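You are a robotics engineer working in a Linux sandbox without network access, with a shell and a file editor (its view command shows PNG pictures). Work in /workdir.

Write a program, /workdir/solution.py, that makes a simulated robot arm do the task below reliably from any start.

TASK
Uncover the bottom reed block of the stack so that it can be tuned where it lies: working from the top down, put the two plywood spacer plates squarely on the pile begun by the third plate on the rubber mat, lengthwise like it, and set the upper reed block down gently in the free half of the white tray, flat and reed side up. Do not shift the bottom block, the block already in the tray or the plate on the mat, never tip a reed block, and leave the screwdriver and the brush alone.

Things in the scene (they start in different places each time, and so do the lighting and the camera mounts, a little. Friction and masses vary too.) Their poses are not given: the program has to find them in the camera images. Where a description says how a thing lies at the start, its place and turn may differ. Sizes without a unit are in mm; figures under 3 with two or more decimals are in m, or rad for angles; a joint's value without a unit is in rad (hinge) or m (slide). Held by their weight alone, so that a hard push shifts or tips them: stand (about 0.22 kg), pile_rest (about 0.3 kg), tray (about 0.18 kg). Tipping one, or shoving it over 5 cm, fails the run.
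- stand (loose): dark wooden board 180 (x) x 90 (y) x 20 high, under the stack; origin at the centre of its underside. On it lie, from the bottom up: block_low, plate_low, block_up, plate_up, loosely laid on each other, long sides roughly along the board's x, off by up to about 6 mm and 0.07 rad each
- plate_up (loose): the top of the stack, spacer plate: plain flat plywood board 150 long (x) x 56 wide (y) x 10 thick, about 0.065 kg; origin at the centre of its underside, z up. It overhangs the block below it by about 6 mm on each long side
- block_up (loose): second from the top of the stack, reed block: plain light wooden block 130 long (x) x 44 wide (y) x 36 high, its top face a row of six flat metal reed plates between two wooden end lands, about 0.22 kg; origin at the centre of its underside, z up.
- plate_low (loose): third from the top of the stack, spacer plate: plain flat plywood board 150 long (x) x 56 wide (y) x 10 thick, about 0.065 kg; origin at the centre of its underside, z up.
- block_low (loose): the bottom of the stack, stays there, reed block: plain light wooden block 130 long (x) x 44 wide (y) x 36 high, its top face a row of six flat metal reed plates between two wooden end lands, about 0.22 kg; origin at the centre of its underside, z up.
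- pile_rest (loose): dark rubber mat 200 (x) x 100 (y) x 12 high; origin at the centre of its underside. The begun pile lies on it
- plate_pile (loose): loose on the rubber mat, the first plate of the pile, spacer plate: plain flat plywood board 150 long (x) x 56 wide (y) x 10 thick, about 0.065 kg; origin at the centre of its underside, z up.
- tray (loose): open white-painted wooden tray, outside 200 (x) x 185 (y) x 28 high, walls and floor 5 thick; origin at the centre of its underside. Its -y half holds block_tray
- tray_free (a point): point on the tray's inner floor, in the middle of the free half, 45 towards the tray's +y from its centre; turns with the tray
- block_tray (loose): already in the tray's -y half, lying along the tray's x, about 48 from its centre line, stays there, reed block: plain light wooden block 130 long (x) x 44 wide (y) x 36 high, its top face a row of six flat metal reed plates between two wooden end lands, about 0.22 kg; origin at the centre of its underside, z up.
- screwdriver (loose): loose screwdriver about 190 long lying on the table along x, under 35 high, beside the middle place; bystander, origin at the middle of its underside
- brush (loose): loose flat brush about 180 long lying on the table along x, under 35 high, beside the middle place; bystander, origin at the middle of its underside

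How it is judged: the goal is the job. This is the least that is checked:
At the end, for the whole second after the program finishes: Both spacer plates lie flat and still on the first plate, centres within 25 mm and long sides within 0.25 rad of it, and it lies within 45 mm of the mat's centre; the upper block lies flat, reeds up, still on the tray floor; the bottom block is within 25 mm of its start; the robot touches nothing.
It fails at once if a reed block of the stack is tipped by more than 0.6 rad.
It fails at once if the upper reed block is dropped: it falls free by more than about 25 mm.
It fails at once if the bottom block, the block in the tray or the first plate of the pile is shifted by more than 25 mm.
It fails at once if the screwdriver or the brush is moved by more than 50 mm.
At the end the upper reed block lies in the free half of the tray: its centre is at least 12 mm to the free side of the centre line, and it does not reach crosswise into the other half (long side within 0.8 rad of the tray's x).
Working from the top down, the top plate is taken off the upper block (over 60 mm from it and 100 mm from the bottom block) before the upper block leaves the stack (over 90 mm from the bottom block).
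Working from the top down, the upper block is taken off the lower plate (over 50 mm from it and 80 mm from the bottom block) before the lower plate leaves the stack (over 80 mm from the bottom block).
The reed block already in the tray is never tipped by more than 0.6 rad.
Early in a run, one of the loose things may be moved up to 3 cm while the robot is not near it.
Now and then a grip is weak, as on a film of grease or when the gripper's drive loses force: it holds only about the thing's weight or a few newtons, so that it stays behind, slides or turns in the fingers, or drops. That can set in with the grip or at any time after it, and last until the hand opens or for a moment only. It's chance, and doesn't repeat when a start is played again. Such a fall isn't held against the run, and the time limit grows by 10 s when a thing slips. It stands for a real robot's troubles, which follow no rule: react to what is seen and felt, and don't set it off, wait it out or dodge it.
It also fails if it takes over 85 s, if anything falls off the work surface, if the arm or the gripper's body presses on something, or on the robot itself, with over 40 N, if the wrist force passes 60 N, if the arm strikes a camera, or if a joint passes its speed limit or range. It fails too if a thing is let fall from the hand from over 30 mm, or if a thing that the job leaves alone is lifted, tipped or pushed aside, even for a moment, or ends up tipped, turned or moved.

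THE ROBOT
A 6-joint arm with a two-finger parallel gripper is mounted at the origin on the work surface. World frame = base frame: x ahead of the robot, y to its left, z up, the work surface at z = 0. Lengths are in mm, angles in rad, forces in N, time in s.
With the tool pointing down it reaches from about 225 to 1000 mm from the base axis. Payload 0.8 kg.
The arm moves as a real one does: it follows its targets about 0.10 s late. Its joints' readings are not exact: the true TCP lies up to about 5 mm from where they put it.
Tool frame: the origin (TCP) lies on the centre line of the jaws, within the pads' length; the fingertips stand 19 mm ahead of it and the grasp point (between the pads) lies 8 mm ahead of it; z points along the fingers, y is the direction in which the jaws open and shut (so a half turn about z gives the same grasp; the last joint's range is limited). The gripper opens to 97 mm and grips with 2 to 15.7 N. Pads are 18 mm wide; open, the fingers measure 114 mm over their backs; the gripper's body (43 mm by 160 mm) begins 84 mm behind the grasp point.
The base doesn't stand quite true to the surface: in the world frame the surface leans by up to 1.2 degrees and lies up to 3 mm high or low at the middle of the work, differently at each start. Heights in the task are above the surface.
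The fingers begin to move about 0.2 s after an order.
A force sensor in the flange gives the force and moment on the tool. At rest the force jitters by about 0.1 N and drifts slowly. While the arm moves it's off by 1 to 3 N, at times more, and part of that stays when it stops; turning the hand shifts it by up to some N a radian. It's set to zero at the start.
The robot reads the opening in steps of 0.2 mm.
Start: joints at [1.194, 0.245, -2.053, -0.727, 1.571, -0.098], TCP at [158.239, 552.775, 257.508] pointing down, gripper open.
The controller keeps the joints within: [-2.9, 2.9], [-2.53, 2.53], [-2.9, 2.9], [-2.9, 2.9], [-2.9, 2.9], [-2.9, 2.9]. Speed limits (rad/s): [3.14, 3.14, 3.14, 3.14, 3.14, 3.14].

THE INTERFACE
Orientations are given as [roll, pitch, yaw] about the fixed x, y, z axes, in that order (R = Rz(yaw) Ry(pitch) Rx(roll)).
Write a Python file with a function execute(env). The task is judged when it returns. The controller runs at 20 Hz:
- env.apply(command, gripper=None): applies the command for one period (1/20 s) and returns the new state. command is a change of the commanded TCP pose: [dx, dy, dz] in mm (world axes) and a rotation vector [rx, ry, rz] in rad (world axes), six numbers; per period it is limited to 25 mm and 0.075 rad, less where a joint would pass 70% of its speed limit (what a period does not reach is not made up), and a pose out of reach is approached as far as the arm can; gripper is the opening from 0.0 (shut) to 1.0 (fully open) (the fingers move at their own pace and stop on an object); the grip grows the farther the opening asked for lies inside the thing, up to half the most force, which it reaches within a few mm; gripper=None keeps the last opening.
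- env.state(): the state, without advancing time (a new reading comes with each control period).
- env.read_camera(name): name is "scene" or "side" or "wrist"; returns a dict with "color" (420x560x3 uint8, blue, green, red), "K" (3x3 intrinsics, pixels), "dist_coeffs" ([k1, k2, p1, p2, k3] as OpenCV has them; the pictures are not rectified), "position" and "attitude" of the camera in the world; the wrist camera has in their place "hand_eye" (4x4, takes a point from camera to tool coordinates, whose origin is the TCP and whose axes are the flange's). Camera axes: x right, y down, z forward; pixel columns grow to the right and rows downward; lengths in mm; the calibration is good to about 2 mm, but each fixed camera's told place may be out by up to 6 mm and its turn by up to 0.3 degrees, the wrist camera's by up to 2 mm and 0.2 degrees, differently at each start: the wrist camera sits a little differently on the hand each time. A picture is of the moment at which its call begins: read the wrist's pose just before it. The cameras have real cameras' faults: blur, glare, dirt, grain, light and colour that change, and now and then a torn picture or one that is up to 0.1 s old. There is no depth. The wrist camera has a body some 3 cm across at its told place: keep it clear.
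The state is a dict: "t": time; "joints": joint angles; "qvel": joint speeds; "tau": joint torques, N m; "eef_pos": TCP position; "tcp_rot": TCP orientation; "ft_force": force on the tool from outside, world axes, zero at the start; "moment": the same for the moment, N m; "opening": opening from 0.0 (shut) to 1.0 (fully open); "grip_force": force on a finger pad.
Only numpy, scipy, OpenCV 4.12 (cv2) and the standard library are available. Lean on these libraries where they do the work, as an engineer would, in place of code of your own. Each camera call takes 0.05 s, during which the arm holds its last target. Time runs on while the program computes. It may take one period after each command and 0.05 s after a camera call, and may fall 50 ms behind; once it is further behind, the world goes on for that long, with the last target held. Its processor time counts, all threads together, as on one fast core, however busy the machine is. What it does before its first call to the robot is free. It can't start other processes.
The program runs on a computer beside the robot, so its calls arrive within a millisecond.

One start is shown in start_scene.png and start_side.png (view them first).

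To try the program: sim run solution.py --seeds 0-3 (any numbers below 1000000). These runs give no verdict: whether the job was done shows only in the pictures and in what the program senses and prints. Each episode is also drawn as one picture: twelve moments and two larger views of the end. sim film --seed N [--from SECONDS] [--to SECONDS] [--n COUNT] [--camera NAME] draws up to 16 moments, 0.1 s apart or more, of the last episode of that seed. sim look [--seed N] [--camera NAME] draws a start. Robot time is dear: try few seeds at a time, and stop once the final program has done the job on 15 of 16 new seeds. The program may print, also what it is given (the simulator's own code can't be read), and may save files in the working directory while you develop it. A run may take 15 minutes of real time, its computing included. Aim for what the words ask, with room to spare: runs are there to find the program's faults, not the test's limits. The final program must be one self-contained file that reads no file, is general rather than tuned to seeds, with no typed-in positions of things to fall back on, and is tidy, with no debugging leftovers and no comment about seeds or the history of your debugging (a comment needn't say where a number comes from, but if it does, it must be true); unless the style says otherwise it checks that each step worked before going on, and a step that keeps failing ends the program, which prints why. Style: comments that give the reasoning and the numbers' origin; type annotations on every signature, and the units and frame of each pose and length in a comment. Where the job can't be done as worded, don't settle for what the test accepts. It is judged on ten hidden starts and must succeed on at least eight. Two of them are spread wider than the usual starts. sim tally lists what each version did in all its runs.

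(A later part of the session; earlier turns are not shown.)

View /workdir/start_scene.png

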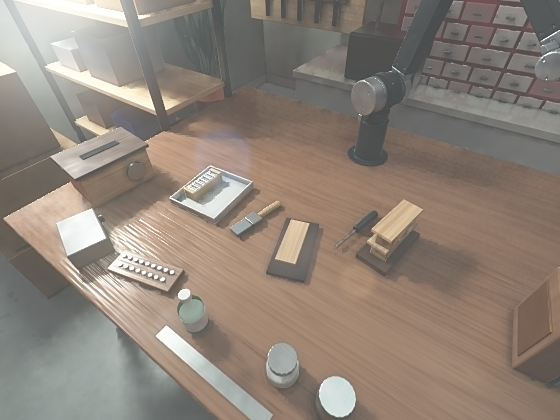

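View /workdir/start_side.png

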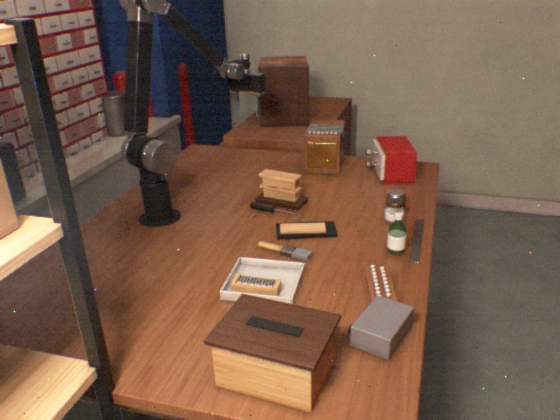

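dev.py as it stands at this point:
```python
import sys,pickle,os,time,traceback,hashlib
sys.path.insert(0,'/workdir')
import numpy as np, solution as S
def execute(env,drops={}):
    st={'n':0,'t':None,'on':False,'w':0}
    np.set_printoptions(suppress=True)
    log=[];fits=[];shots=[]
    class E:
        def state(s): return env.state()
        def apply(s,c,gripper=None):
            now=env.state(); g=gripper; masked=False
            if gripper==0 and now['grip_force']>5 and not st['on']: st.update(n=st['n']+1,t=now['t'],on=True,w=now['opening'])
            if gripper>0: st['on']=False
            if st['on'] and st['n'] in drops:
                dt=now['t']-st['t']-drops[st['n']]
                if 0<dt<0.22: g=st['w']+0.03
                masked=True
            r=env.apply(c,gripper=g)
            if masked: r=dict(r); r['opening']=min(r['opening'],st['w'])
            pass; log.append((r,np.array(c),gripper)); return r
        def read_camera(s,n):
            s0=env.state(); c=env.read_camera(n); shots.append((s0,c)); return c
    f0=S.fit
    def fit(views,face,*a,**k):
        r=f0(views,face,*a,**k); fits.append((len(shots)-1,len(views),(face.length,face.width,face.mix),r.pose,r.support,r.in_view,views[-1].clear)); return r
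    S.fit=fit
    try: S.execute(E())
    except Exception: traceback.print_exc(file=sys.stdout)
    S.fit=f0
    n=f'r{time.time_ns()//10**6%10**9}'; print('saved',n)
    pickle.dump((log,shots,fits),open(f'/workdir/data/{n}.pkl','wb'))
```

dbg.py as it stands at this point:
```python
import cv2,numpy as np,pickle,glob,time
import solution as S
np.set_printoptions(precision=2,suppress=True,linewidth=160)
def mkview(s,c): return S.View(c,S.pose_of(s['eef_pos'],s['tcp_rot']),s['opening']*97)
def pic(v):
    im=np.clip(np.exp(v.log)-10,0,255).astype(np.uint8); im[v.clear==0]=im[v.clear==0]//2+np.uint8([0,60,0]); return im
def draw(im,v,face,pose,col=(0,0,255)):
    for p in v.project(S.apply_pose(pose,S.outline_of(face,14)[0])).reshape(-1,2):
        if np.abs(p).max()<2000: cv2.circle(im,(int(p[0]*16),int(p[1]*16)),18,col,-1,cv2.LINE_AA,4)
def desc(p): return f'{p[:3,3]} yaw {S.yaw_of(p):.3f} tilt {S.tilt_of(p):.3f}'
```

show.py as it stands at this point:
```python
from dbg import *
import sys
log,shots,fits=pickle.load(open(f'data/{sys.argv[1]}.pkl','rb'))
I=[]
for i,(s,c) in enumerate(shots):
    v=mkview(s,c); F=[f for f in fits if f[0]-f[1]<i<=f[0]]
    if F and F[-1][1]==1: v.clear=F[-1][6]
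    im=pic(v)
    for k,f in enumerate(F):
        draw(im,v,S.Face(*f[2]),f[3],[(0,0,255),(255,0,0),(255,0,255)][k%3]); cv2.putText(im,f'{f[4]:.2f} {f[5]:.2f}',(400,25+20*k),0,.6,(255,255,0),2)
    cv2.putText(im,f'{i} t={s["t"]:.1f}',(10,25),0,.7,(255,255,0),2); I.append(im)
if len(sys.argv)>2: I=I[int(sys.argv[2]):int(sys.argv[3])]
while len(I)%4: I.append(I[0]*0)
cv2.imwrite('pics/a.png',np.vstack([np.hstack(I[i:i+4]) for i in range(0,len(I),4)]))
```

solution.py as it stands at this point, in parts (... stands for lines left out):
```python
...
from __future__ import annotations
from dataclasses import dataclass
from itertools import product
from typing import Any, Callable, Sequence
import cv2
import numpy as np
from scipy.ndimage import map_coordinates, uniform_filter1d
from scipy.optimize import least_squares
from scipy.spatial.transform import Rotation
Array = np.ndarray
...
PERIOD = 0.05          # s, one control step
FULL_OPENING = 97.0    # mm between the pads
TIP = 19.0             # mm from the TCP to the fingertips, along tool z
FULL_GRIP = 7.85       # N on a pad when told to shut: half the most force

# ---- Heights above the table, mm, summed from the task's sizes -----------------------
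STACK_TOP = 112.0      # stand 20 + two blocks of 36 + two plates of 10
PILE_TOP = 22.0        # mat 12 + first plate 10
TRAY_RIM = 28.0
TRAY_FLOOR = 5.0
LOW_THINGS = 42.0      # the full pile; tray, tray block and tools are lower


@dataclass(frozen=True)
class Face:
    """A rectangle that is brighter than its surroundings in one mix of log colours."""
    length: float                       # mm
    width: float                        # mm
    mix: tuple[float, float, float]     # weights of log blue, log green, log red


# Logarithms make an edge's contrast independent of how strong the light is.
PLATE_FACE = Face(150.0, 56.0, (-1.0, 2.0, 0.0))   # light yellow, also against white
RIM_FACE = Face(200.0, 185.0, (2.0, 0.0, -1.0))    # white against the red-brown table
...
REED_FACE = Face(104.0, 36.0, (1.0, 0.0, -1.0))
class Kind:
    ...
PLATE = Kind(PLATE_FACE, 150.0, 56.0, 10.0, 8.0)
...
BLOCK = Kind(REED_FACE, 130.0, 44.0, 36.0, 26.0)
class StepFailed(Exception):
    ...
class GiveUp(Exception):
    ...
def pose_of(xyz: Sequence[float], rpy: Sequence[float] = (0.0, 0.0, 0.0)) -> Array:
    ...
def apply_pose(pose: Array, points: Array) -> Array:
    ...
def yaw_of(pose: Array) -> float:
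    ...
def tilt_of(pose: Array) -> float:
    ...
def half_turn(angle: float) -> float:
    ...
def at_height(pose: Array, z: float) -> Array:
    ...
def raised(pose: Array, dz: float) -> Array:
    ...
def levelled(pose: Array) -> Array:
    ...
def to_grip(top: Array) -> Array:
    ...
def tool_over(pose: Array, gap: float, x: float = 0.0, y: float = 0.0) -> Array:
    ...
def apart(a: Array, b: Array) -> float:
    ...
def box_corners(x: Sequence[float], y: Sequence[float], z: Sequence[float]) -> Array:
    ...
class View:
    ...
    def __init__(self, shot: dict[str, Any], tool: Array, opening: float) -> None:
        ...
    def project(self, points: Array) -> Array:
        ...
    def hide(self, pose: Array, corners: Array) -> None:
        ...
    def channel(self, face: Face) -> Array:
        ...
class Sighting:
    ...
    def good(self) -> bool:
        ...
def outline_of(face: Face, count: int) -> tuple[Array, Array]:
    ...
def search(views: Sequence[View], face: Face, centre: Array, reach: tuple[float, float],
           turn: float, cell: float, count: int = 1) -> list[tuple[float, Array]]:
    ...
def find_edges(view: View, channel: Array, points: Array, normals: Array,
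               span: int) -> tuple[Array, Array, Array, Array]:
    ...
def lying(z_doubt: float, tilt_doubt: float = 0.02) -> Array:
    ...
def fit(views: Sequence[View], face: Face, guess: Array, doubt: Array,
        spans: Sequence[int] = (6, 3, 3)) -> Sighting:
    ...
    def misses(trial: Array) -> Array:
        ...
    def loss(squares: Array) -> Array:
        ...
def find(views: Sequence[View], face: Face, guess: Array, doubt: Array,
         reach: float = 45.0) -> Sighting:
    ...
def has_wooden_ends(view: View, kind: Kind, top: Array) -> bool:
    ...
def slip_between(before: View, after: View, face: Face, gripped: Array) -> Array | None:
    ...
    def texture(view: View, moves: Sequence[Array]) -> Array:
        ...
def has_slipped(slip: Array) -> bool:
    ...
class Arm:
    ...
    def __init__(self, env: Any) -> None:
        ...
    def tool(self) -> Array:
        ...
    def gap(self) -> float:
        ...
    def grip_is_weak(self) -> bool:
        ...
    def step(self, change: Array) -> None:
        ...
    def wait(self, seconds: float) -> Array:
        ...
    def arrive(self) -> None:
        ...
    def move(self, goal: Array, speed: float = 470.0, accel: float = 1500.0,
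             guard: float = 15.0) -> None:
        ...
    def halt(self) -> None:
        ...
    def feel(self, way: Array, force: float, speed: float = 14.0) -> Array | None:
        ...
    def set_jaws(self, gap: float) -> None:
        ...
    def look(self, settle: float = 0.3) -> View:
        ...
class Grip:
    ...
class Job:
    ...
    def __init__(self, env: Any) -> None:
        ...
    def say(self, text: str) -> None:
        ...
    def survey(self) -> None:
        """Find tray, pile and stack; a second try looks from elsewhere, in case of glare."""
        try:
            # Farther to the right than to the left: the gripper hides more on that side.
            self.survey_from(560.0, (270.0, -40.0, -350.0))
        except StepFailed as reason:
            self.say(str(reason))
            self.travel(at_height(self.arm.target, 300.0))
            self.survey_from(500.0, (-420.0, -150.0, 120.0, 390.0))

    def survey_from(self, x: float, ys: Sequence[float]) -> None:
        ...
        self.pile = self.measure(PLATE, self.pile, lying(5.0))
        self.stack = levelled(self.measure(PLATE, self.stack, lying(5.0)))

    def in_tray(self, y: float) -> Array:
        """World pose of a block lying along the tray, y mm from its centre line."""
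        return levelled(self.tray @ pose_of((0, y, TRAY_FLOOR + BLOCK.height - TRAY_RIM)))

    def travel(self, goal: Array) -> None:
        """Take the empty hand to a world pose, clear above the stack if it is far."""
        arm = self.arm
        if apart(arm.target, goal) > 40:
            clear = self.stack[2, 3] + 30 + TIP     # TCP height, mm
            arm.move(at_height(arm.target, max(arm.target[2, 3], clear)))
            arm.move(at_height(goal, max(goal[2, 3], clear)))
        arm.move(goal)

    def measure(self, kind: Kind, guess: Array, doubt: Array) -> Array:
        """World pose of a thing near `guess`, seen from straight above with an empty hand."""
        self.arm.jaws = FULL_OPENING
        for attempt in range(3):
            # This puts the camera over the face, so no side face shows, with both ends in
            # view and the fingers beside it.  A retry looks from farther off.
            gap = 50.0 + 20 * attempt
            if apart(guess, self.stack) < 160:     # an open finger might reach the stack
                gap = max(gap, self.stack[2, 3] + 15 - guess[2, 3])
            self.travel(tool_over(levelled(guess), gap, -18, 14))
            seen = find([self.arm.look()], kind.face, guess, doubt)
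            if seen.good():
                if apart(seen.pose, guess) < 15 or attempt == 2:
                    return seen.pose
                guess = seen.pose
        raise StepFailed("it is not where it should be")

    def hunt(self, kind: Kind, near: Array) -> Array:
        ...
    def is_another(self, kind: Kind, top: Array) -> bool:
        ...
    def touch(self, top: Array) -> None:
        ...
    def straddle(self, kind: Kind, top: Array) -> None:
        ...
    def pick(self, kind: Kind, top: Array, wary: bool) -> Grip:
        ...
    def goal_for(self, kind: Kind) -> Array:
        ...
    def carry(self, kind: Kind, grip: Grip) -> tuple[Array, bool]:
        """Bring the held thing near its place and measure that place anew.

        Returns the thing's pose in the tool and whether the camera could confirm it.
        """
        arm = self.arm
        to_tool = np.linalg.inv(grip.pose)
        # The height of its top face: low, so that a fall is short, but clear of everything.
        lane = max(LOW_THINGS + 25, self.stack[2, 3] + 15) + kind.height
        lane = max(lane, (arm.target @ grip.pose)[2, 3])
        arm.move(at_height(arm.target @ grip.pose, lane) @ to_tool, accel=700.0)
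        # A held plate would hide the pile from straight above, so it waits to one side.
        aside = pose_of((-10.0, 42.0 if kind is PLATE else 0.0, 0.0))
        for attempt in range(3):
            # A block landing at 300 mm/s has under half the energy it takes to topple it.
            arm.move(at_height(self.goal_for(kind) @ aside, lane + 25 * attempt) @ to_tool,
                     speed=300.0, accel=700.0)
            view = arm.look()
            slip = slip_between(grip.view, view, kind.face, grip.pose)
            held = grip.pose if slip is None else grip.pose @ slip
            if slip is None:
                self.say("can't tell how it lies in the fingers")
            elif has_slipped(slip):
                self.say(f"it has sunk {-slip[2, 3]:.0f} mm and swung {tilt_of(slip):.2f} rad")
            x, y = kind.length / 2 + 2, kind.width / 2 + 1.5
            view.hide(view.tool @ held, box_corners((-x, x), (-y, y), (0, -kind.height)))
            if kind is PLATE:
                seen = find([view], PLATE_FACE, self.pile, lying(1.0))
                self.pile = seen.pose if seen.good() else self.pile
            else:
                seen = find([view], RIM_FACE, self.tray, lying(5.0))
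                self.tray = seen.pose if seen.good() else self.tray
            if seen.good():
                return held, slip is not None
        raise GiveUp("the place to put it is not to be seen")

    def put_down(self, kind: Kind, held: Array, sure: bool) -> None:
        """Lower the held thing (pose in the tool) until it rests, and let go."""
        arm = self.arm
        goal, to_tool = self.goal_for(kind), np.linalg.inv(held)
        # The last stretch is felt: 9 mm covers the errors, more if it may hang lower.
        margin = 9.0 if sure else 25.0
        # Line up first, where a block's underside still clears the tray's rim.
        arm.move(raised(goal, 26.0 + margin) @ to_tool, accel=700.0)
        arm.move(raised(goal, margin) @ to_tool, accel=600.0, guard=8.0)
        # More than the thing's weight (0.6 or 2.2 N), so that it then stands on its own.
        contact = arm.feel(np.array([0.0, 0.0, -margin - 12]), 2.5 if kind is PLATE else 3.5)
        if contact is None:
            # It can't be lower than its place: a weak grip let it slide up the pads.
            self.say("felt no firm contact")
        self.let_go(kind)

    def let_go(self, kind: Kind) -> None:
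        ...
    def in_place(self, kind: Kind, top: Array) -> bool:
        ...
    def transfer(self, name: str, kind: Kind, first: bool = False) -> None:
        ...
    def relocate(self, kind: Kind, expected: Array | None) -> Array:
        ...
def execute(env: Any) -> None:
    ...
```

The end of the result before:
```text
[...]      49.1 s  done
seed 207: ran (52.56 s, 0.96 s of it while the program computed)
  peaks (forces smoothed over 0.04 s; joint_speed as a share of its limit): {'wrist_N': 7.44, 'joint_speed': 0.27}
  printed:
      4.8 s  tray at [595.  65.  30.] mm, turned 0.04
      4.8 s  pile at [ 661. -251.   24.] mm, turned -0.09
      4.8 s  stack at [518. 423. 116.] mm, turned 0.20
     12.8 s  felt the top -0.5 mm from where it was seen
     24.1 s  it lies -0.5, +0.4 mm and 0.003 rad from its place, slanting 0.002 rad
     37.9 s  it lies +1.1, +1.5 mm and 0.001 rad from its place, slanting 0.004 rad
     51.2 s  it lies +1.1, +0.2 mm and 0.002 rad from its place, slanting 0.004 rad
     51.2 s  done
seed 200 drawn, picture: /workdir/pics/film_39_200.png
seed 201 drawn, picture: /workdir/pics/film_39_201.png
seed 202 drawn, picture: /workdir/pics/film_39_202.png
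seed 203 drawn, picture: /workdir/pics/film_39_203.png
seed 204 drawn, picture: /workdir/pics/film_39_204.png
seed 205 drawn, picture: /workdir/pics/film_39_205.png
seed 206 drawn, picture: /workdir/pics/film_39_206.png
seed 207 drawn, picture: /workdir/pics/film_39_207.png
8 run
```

```bash
cd /workdir; sim run dev.py --seeds 203 | tee /tmp/o | head -3; n=$(grep saved /tmp/o | awk '{print $2}'); echo $n; python3 - $n <<'E'
from dbg import *
import sys
log,shots,fits=pickle.load(open(f'data/{sys.argv[1]}.pkl','rb'))
F=np.array([s['ft_force'] for s,c,g in log]); d=np.linalg.norm(F-np.median(F[60:],axis=0),axis=1)
for i in np.where(d>11)[0]:
    s,c,g=log[i]
    if s['t']>3: print(f"{s['t']:.2f}",s['eef_pos'],c[:3],s['ft_force'],round(g*97),round(s['grip_force'],1))
E
```

View /workdir/pics/film_39_203.png

```text
seed 203: ran (57.88 s, 0.98 s of it while the program computed)
  peaks (forces smoothed over 0.04 s; joint_speed as a share of its limit): {'wrist_N': 28.91, 'joint_speed': 0.33}
  printed:
r219399727
9.18 [499.54 470.04  99.48] [0. 0. 0.] [-10.17  -9.15  23.23] 97 13.7
9.23 [499.82 470.23  99.44] [0. 0. 0.] [-10.95 -10.82  21.52] 97 12.2
9.28 [499.85 470.22  99.44] [0. 0. 0.] [-11.13 -10.73  21.3 ] 97 12.3
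9.33 [499.85 470.17  99.43] [0. 0. 0.] [-10.66 -10.79  21.42] 97 12.2
9.38 [499.86 470.17  99.43] [0. 0. 0.] [-10.51 -10.75  21.37] 97 12.1
9.43 [499.86 470.17  99.43] [0. 0. 0.] [-10.36 -10.99  21.42] 97 12.1
9.53 [499.86 470.17  99.43] [0.   0.   1.73] [-10.52 -10.86  21.26] 97 12.1
9.58 [499.86 470.17  99.43] [0.   0.   5.03] [-10.43 -10.99  21.25] 97 12.1
9.63 [499.48 469.57  99.69] [0.   0.   7.83] [-4.34 -6.84 15.1 ] 97 8.7
15.08 [ 466.67 -358.05  139.21] [-1.04  0.64  2.71] [-0.45  3.94 10.8 ] 30 5.6
53.33 [506.46 490.37 100.26] [ 1.12 -5.47 -1.43] [-2.04 11.15 10.98] 0 9.5
```

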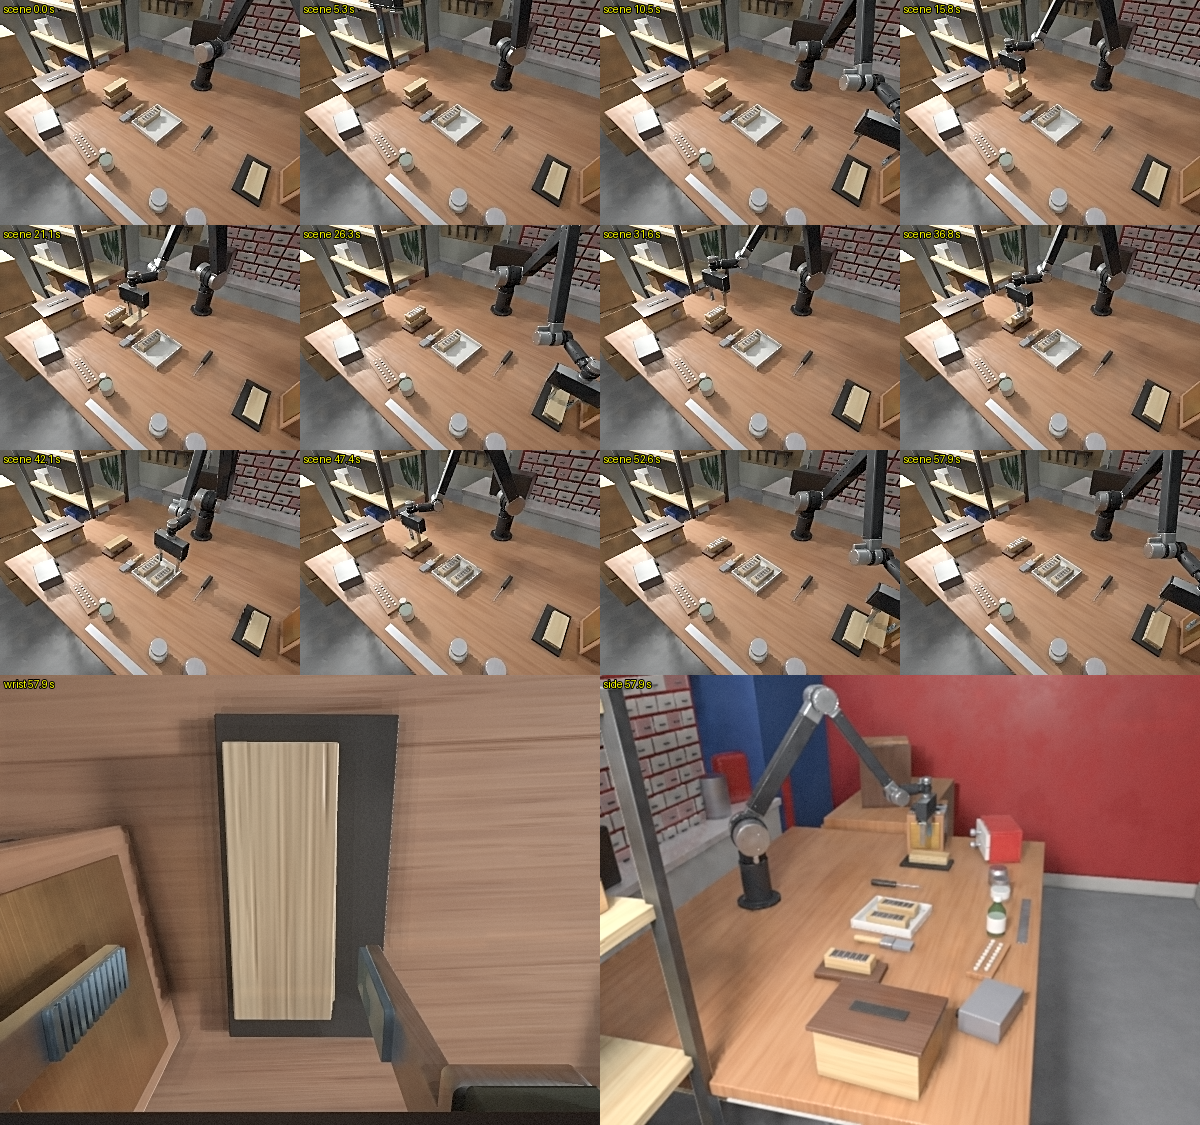

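```bash
cd /workdir; cat > t5.py <<'E'
from dbg import *
from scipy.spatial.transform import Rotation as Rot
# side pictures with height marks over the clutter
o,l=pickle.load(open(sorted(glob.glob('data/s*.pkl'))[1],'rb'))
out=[]
for k in (0,1):
    c=o[k][2]; T=S.pose_of(c['position'],c['attitude']); P=c['K']@np.linalg.inv(T)[:3]
    im=cv2.resize(c['color'],None,fx=2,fy=2,interpolation=cv2.INTER_CUBIC)
    def pr(p): q=P@np.r_[p,1]; return tuple((q[:2]/q[2]*2).astype(int))
    for xy in ((520,570),(600,570),(520,-570),(640,-570),(800,0),(800,200),(800,520)):
        for z in (0,50,100,150,200): cv2.circle(im,pr((*xy,z)),3,(255,255,0) if z!=150 else (0,0,255),-1)
    out.append(im)
cv2.imwrite('pics/b.png',np.hstack(out))
R=[]
for f in sorted(glob.glob('data/r*.pkl'))[2:]:
    log,shots,fits=pickle.load(open(f,'rb')); V=[mkview(*x) for x in shots[:3]]
    G=np.array([[0,-2.5,950],[-2.5,0,700],[0,0,0],[0,0,1]]); im=np.zeros((280,560,3),np.uint8)
    for v,(a,b) in zip(V,((0,225),(225,340),(340,560))): im[:,a:b]=cv2.warpPerspective(pic(v),v.matrix@G,(560,280),flags=cv2.WARP_INVERSE_MAP)[:,a:b]
    cv2.line(im,(0,80),(560,80),(0,255,255));cv2.line(im,(80,0),(80,280),(0,255,255));cv2.line(im,(480,0),(480,280),(0,255,255)); R.append(im)
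R=R[:16]
while len(R)%4:R.append(R[0]*0)
cv2.imwrite('pics/a.png',np.vstack([np.hstack(R[i:i+4]) for i in range(0,len(R),4)]))
E
python3 t5.py
```

View /workdir/pics/a.png

View /workdir/pics/b.png

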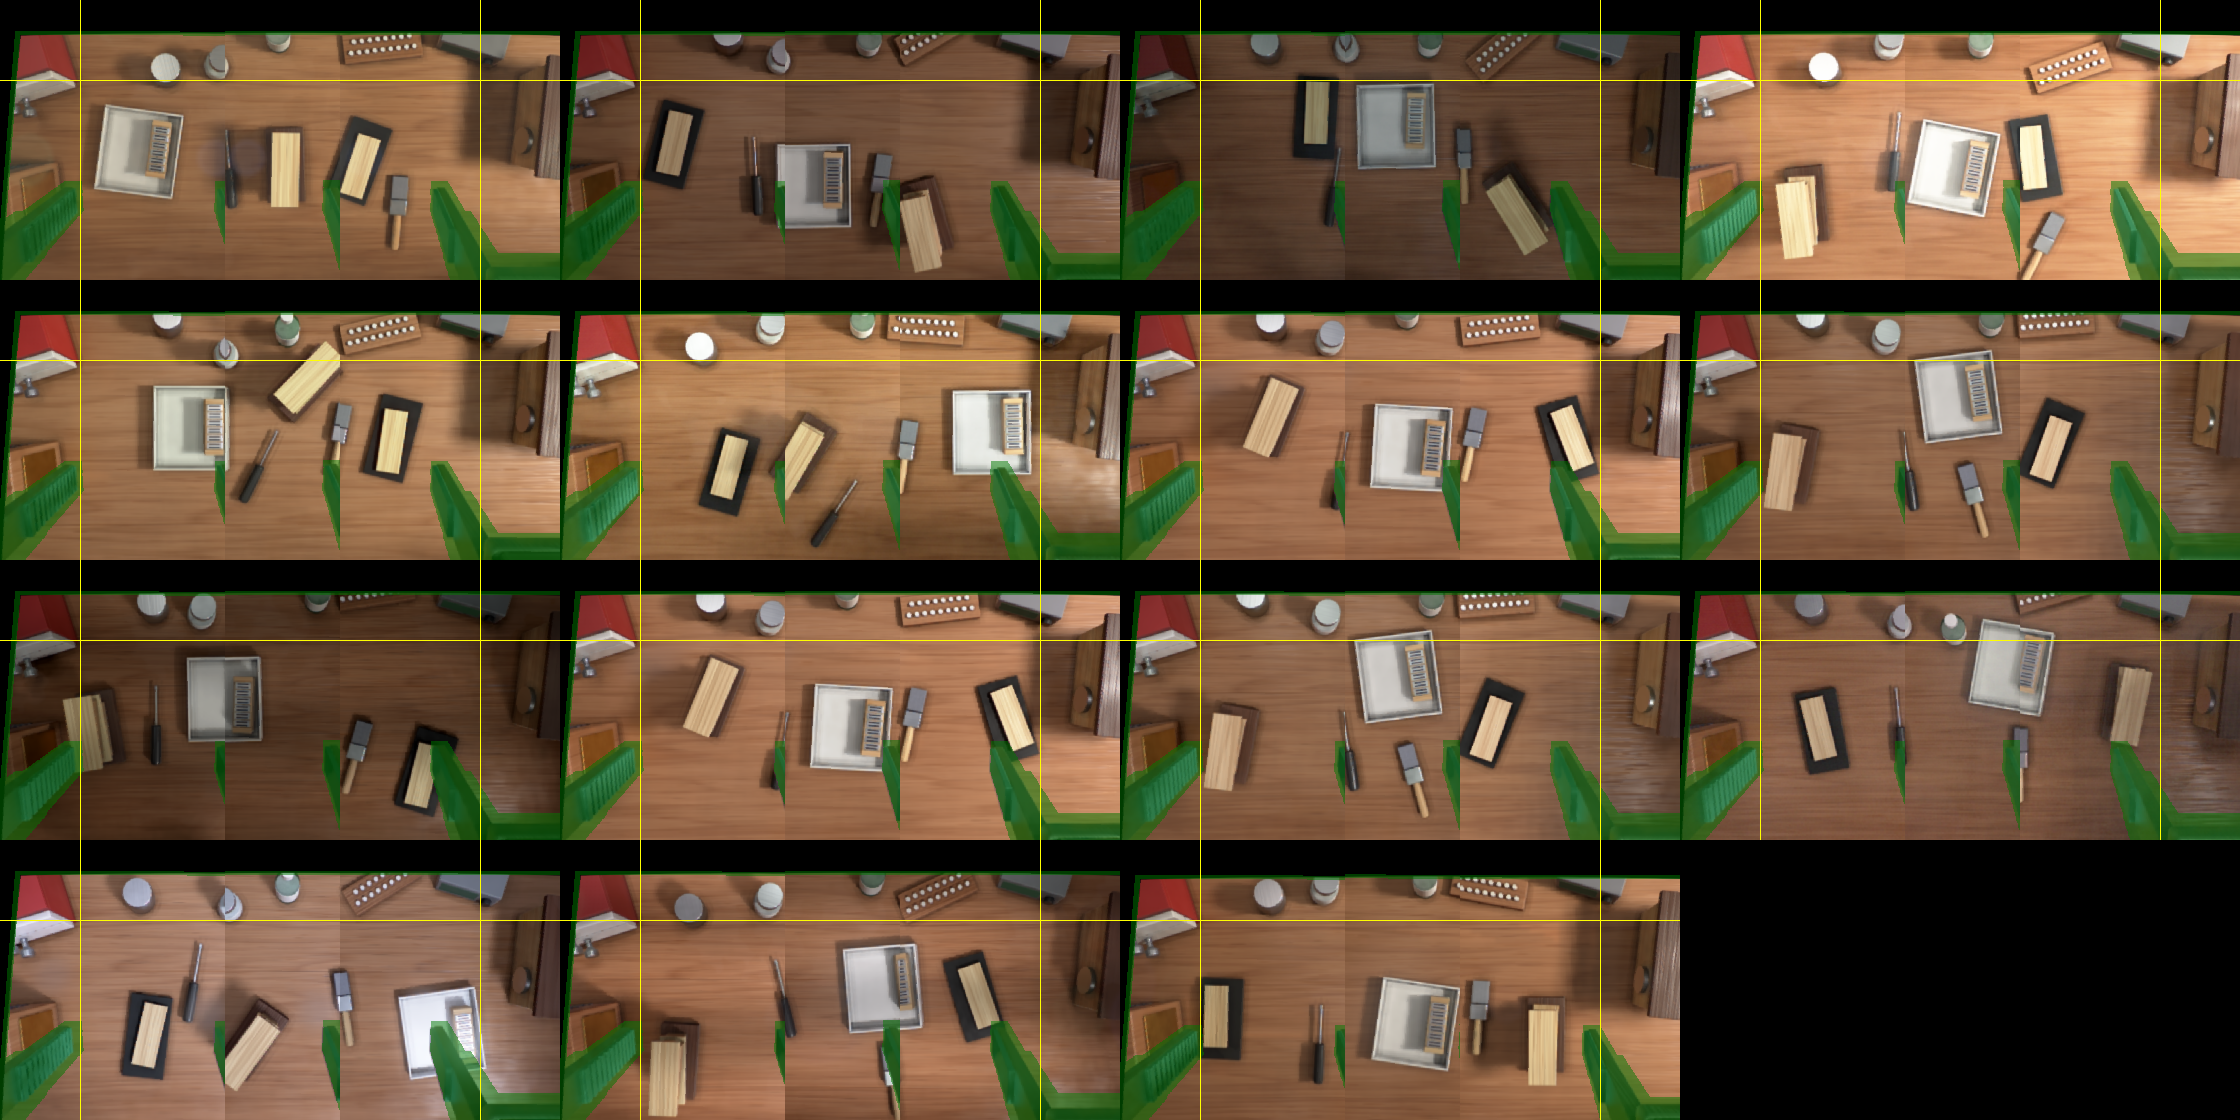

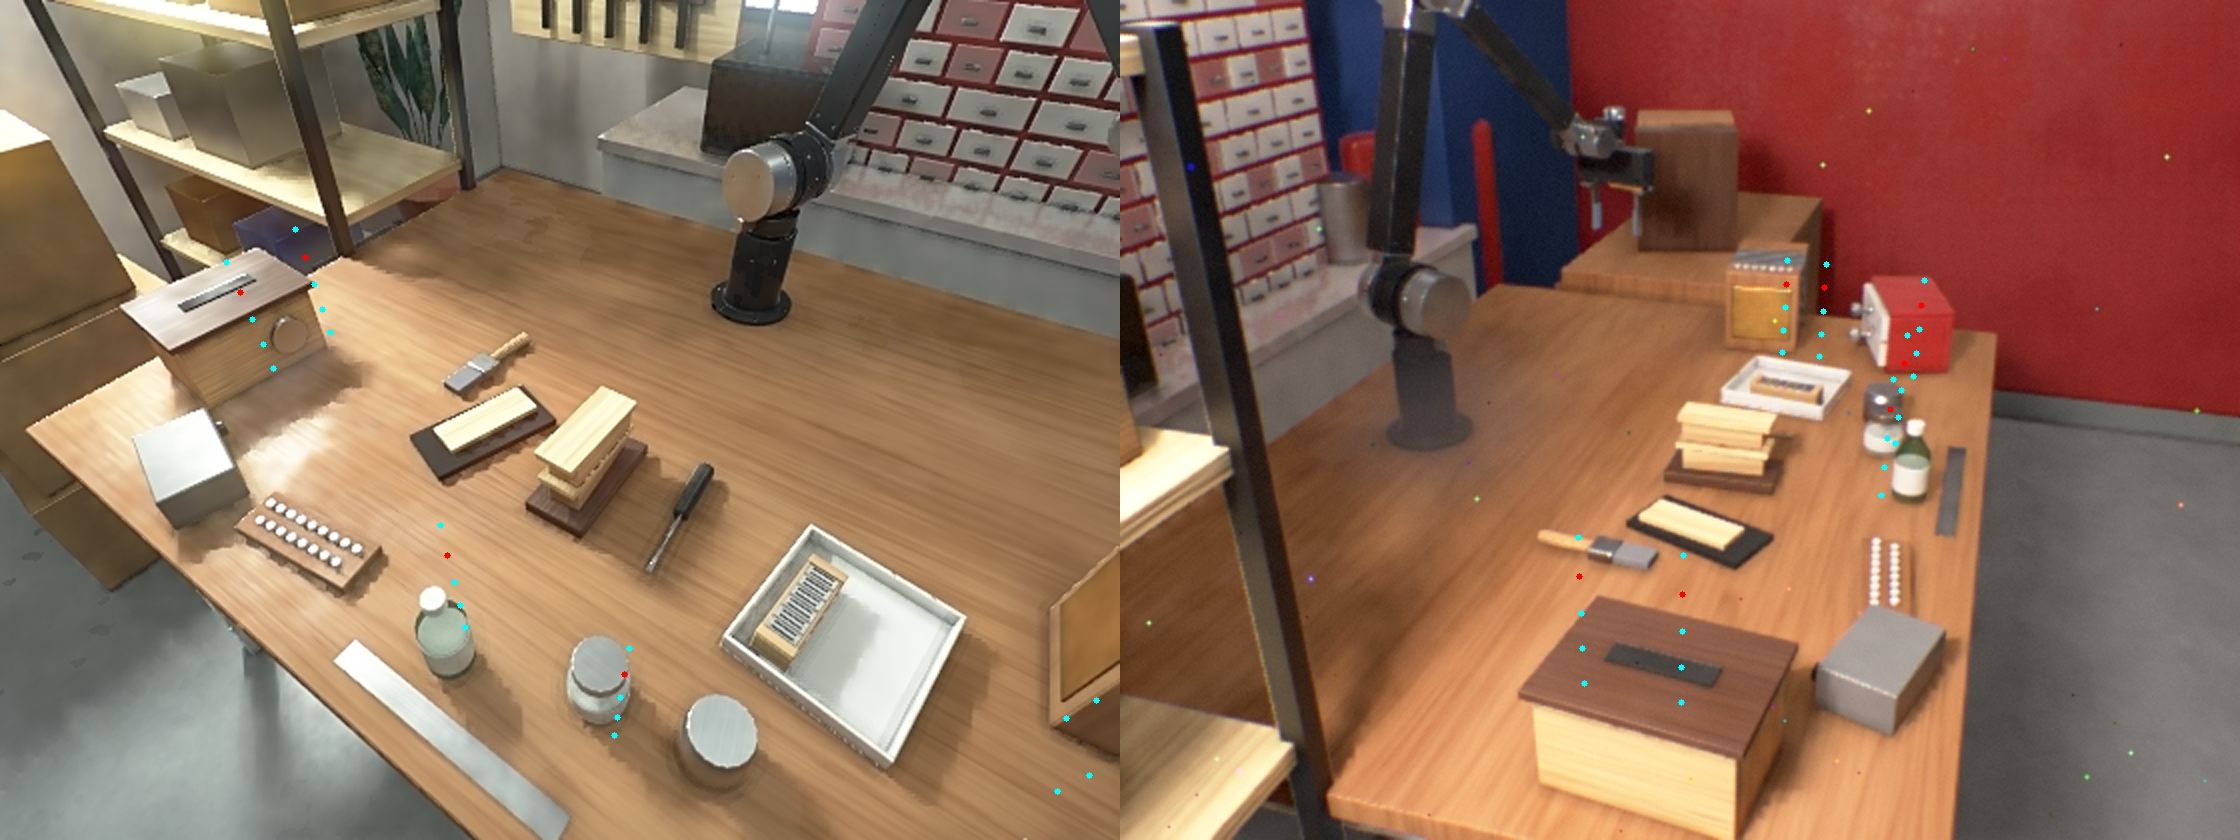

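```bash
cd /workdir; python3 - <<'E'
s=open('solution.py').read()
def rep(a,b):
    global s
    assert s.count(a)==1,(s.count(a),a); s=s.replace(a,b)
rep('''LOW_THINGS = 42.0      # the full pile; tray, tray block and tools are lower
''','''LOW_THINGS = 42.0      # the full pile; tray, tray block and tools are lower

# Fingertip height (mm) for looking and for travelling empty.  It clears the stack, and it
# puts the wide part of the gripper, 80 mm up, above the things that stand around the
# work: in the pictures the tallest is some 180 mm high and can be right beside the mat.
HIGH = 150.0
''')
rep('''            self.travel(at_height(self.arm.target, 300.0))
''','')
a=s.index("    def travel(self"); b=s.index("    def measure(self")
s=s[:a]+'''    def travel(self, goal: Array) -> None:
        """Take the empty hand to a high world pose, going straight up first."""
        arm = self.arm
        arm.move(at_height(arm.target, max(arm.target[2, 3], HIGH + TIP)))
        arm.move(goal)

'''+s[b:]
rep('''            gap = 50.0 + 20 * attempt
            if apart(guess, self.stack) < 160:     # an open finger might reach the stack
                gap = max(gap, self.stack[2, 3] + 15 - guess[2, 3])
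''','''            gap = max(50.0, HIGH - guess[2, 3]) + 20 * attempt
''')
rep('''        # A held plate would hide the pile from straight above, so it waits to one side.
        aside = pose_of((-10.0, 42.0 if kind is PLATE else 0.0, 0.0))
        for attempt in range(3):
            # A block landing at 300 mm/s has under half the energy it takes to topple it.
            arm.move(at_height(self.goal_for(kind) @ aside, lane + 25 * attempt) @ to_tool,
                     speed=300.0, accel=700.0)
''','''        if kind is PLATE:     # it would hide the pile from straight above: look from aside
            side, height, speed = 42.0, HIGH + kind.depth, 420.0
        else:     # landing at 300 mm/s, it has under half the energy it takes to topple it
            side, height, speed = 0.0, lane, 300.0
        for attempt in range(3):
            # 10 mm short of the place, so that its far end is well inside the picture.
            lookout = self.goal_for(kind) @ pose_of((-10.0, side, 0.0))
            arm.move(at_height(lookout, height + 25 * attempt) @ to_tool, speed, accel=700.0)
''')
rep('''        # Line up first, where a block's underside still clears the tray's rim.
        arm.move(raised(goal, 26.0 + margin) @ to_tool, accel=700.0)
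        arm.move(raised(goal, margin) @ to_tool, accel=600.0, guard=8.0)
''','''        # Line up first, 85 mm up at most, and only then go down between the neighbours.
        line_up = min((arm.target @ held)[2, 3], goal[2, 3] + 85.0)
        arm.move(at_height(goal, line_up) @ to_tool, accel=700.0)
        arm.move(raised(goal, margin) @ to_tool, accel=600.0, guard=8.0)
''')
open('solution.py','w').write(s)
E
sim run dev.py --seeds 203 | tee /tmp/o | grep -v 'in place$'; python3 show.py $(grep saved /tmp/o | awk '{print $2}') 3 19
```

View /workdir/pics/a.png

```text
seed 203: ran (55.69 s, 0.99 s of it while the program computed)
  peaks (forces smoothed over 0.04 s; joint_speed as a share of its limit): {'wrist_N': 10.7, 'joint_speed': 0.33}
  printed:
      4.8 s  tray at [497. -39.  26.] mm, turned -0.15
      4.8 s  pile at [514. 451.  23.] mm, turned -0.01
      4.8 s  stack at [ 466. -359.  114.] mm, turned -0.02
     14.0 s  felt the top +2.7 mm from where it was seen
     26.7 s  it lies -0.0, +1.2 mm and 0.004 rad from its place, slanting 0.008 rad
     40.3 s  it lies +0.8, +1.0 mm and 0.005 rad from its place, slanting 0.003 rad
     54.3 s  it lies +1.0, +1.4 mm and 0.005 rad from its place, slanting 0.008 rad
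     54.3 s  done
    saved r219534557
seed 203 drawn, picture: /workdir/pics/film_41_203.png
1 run
```

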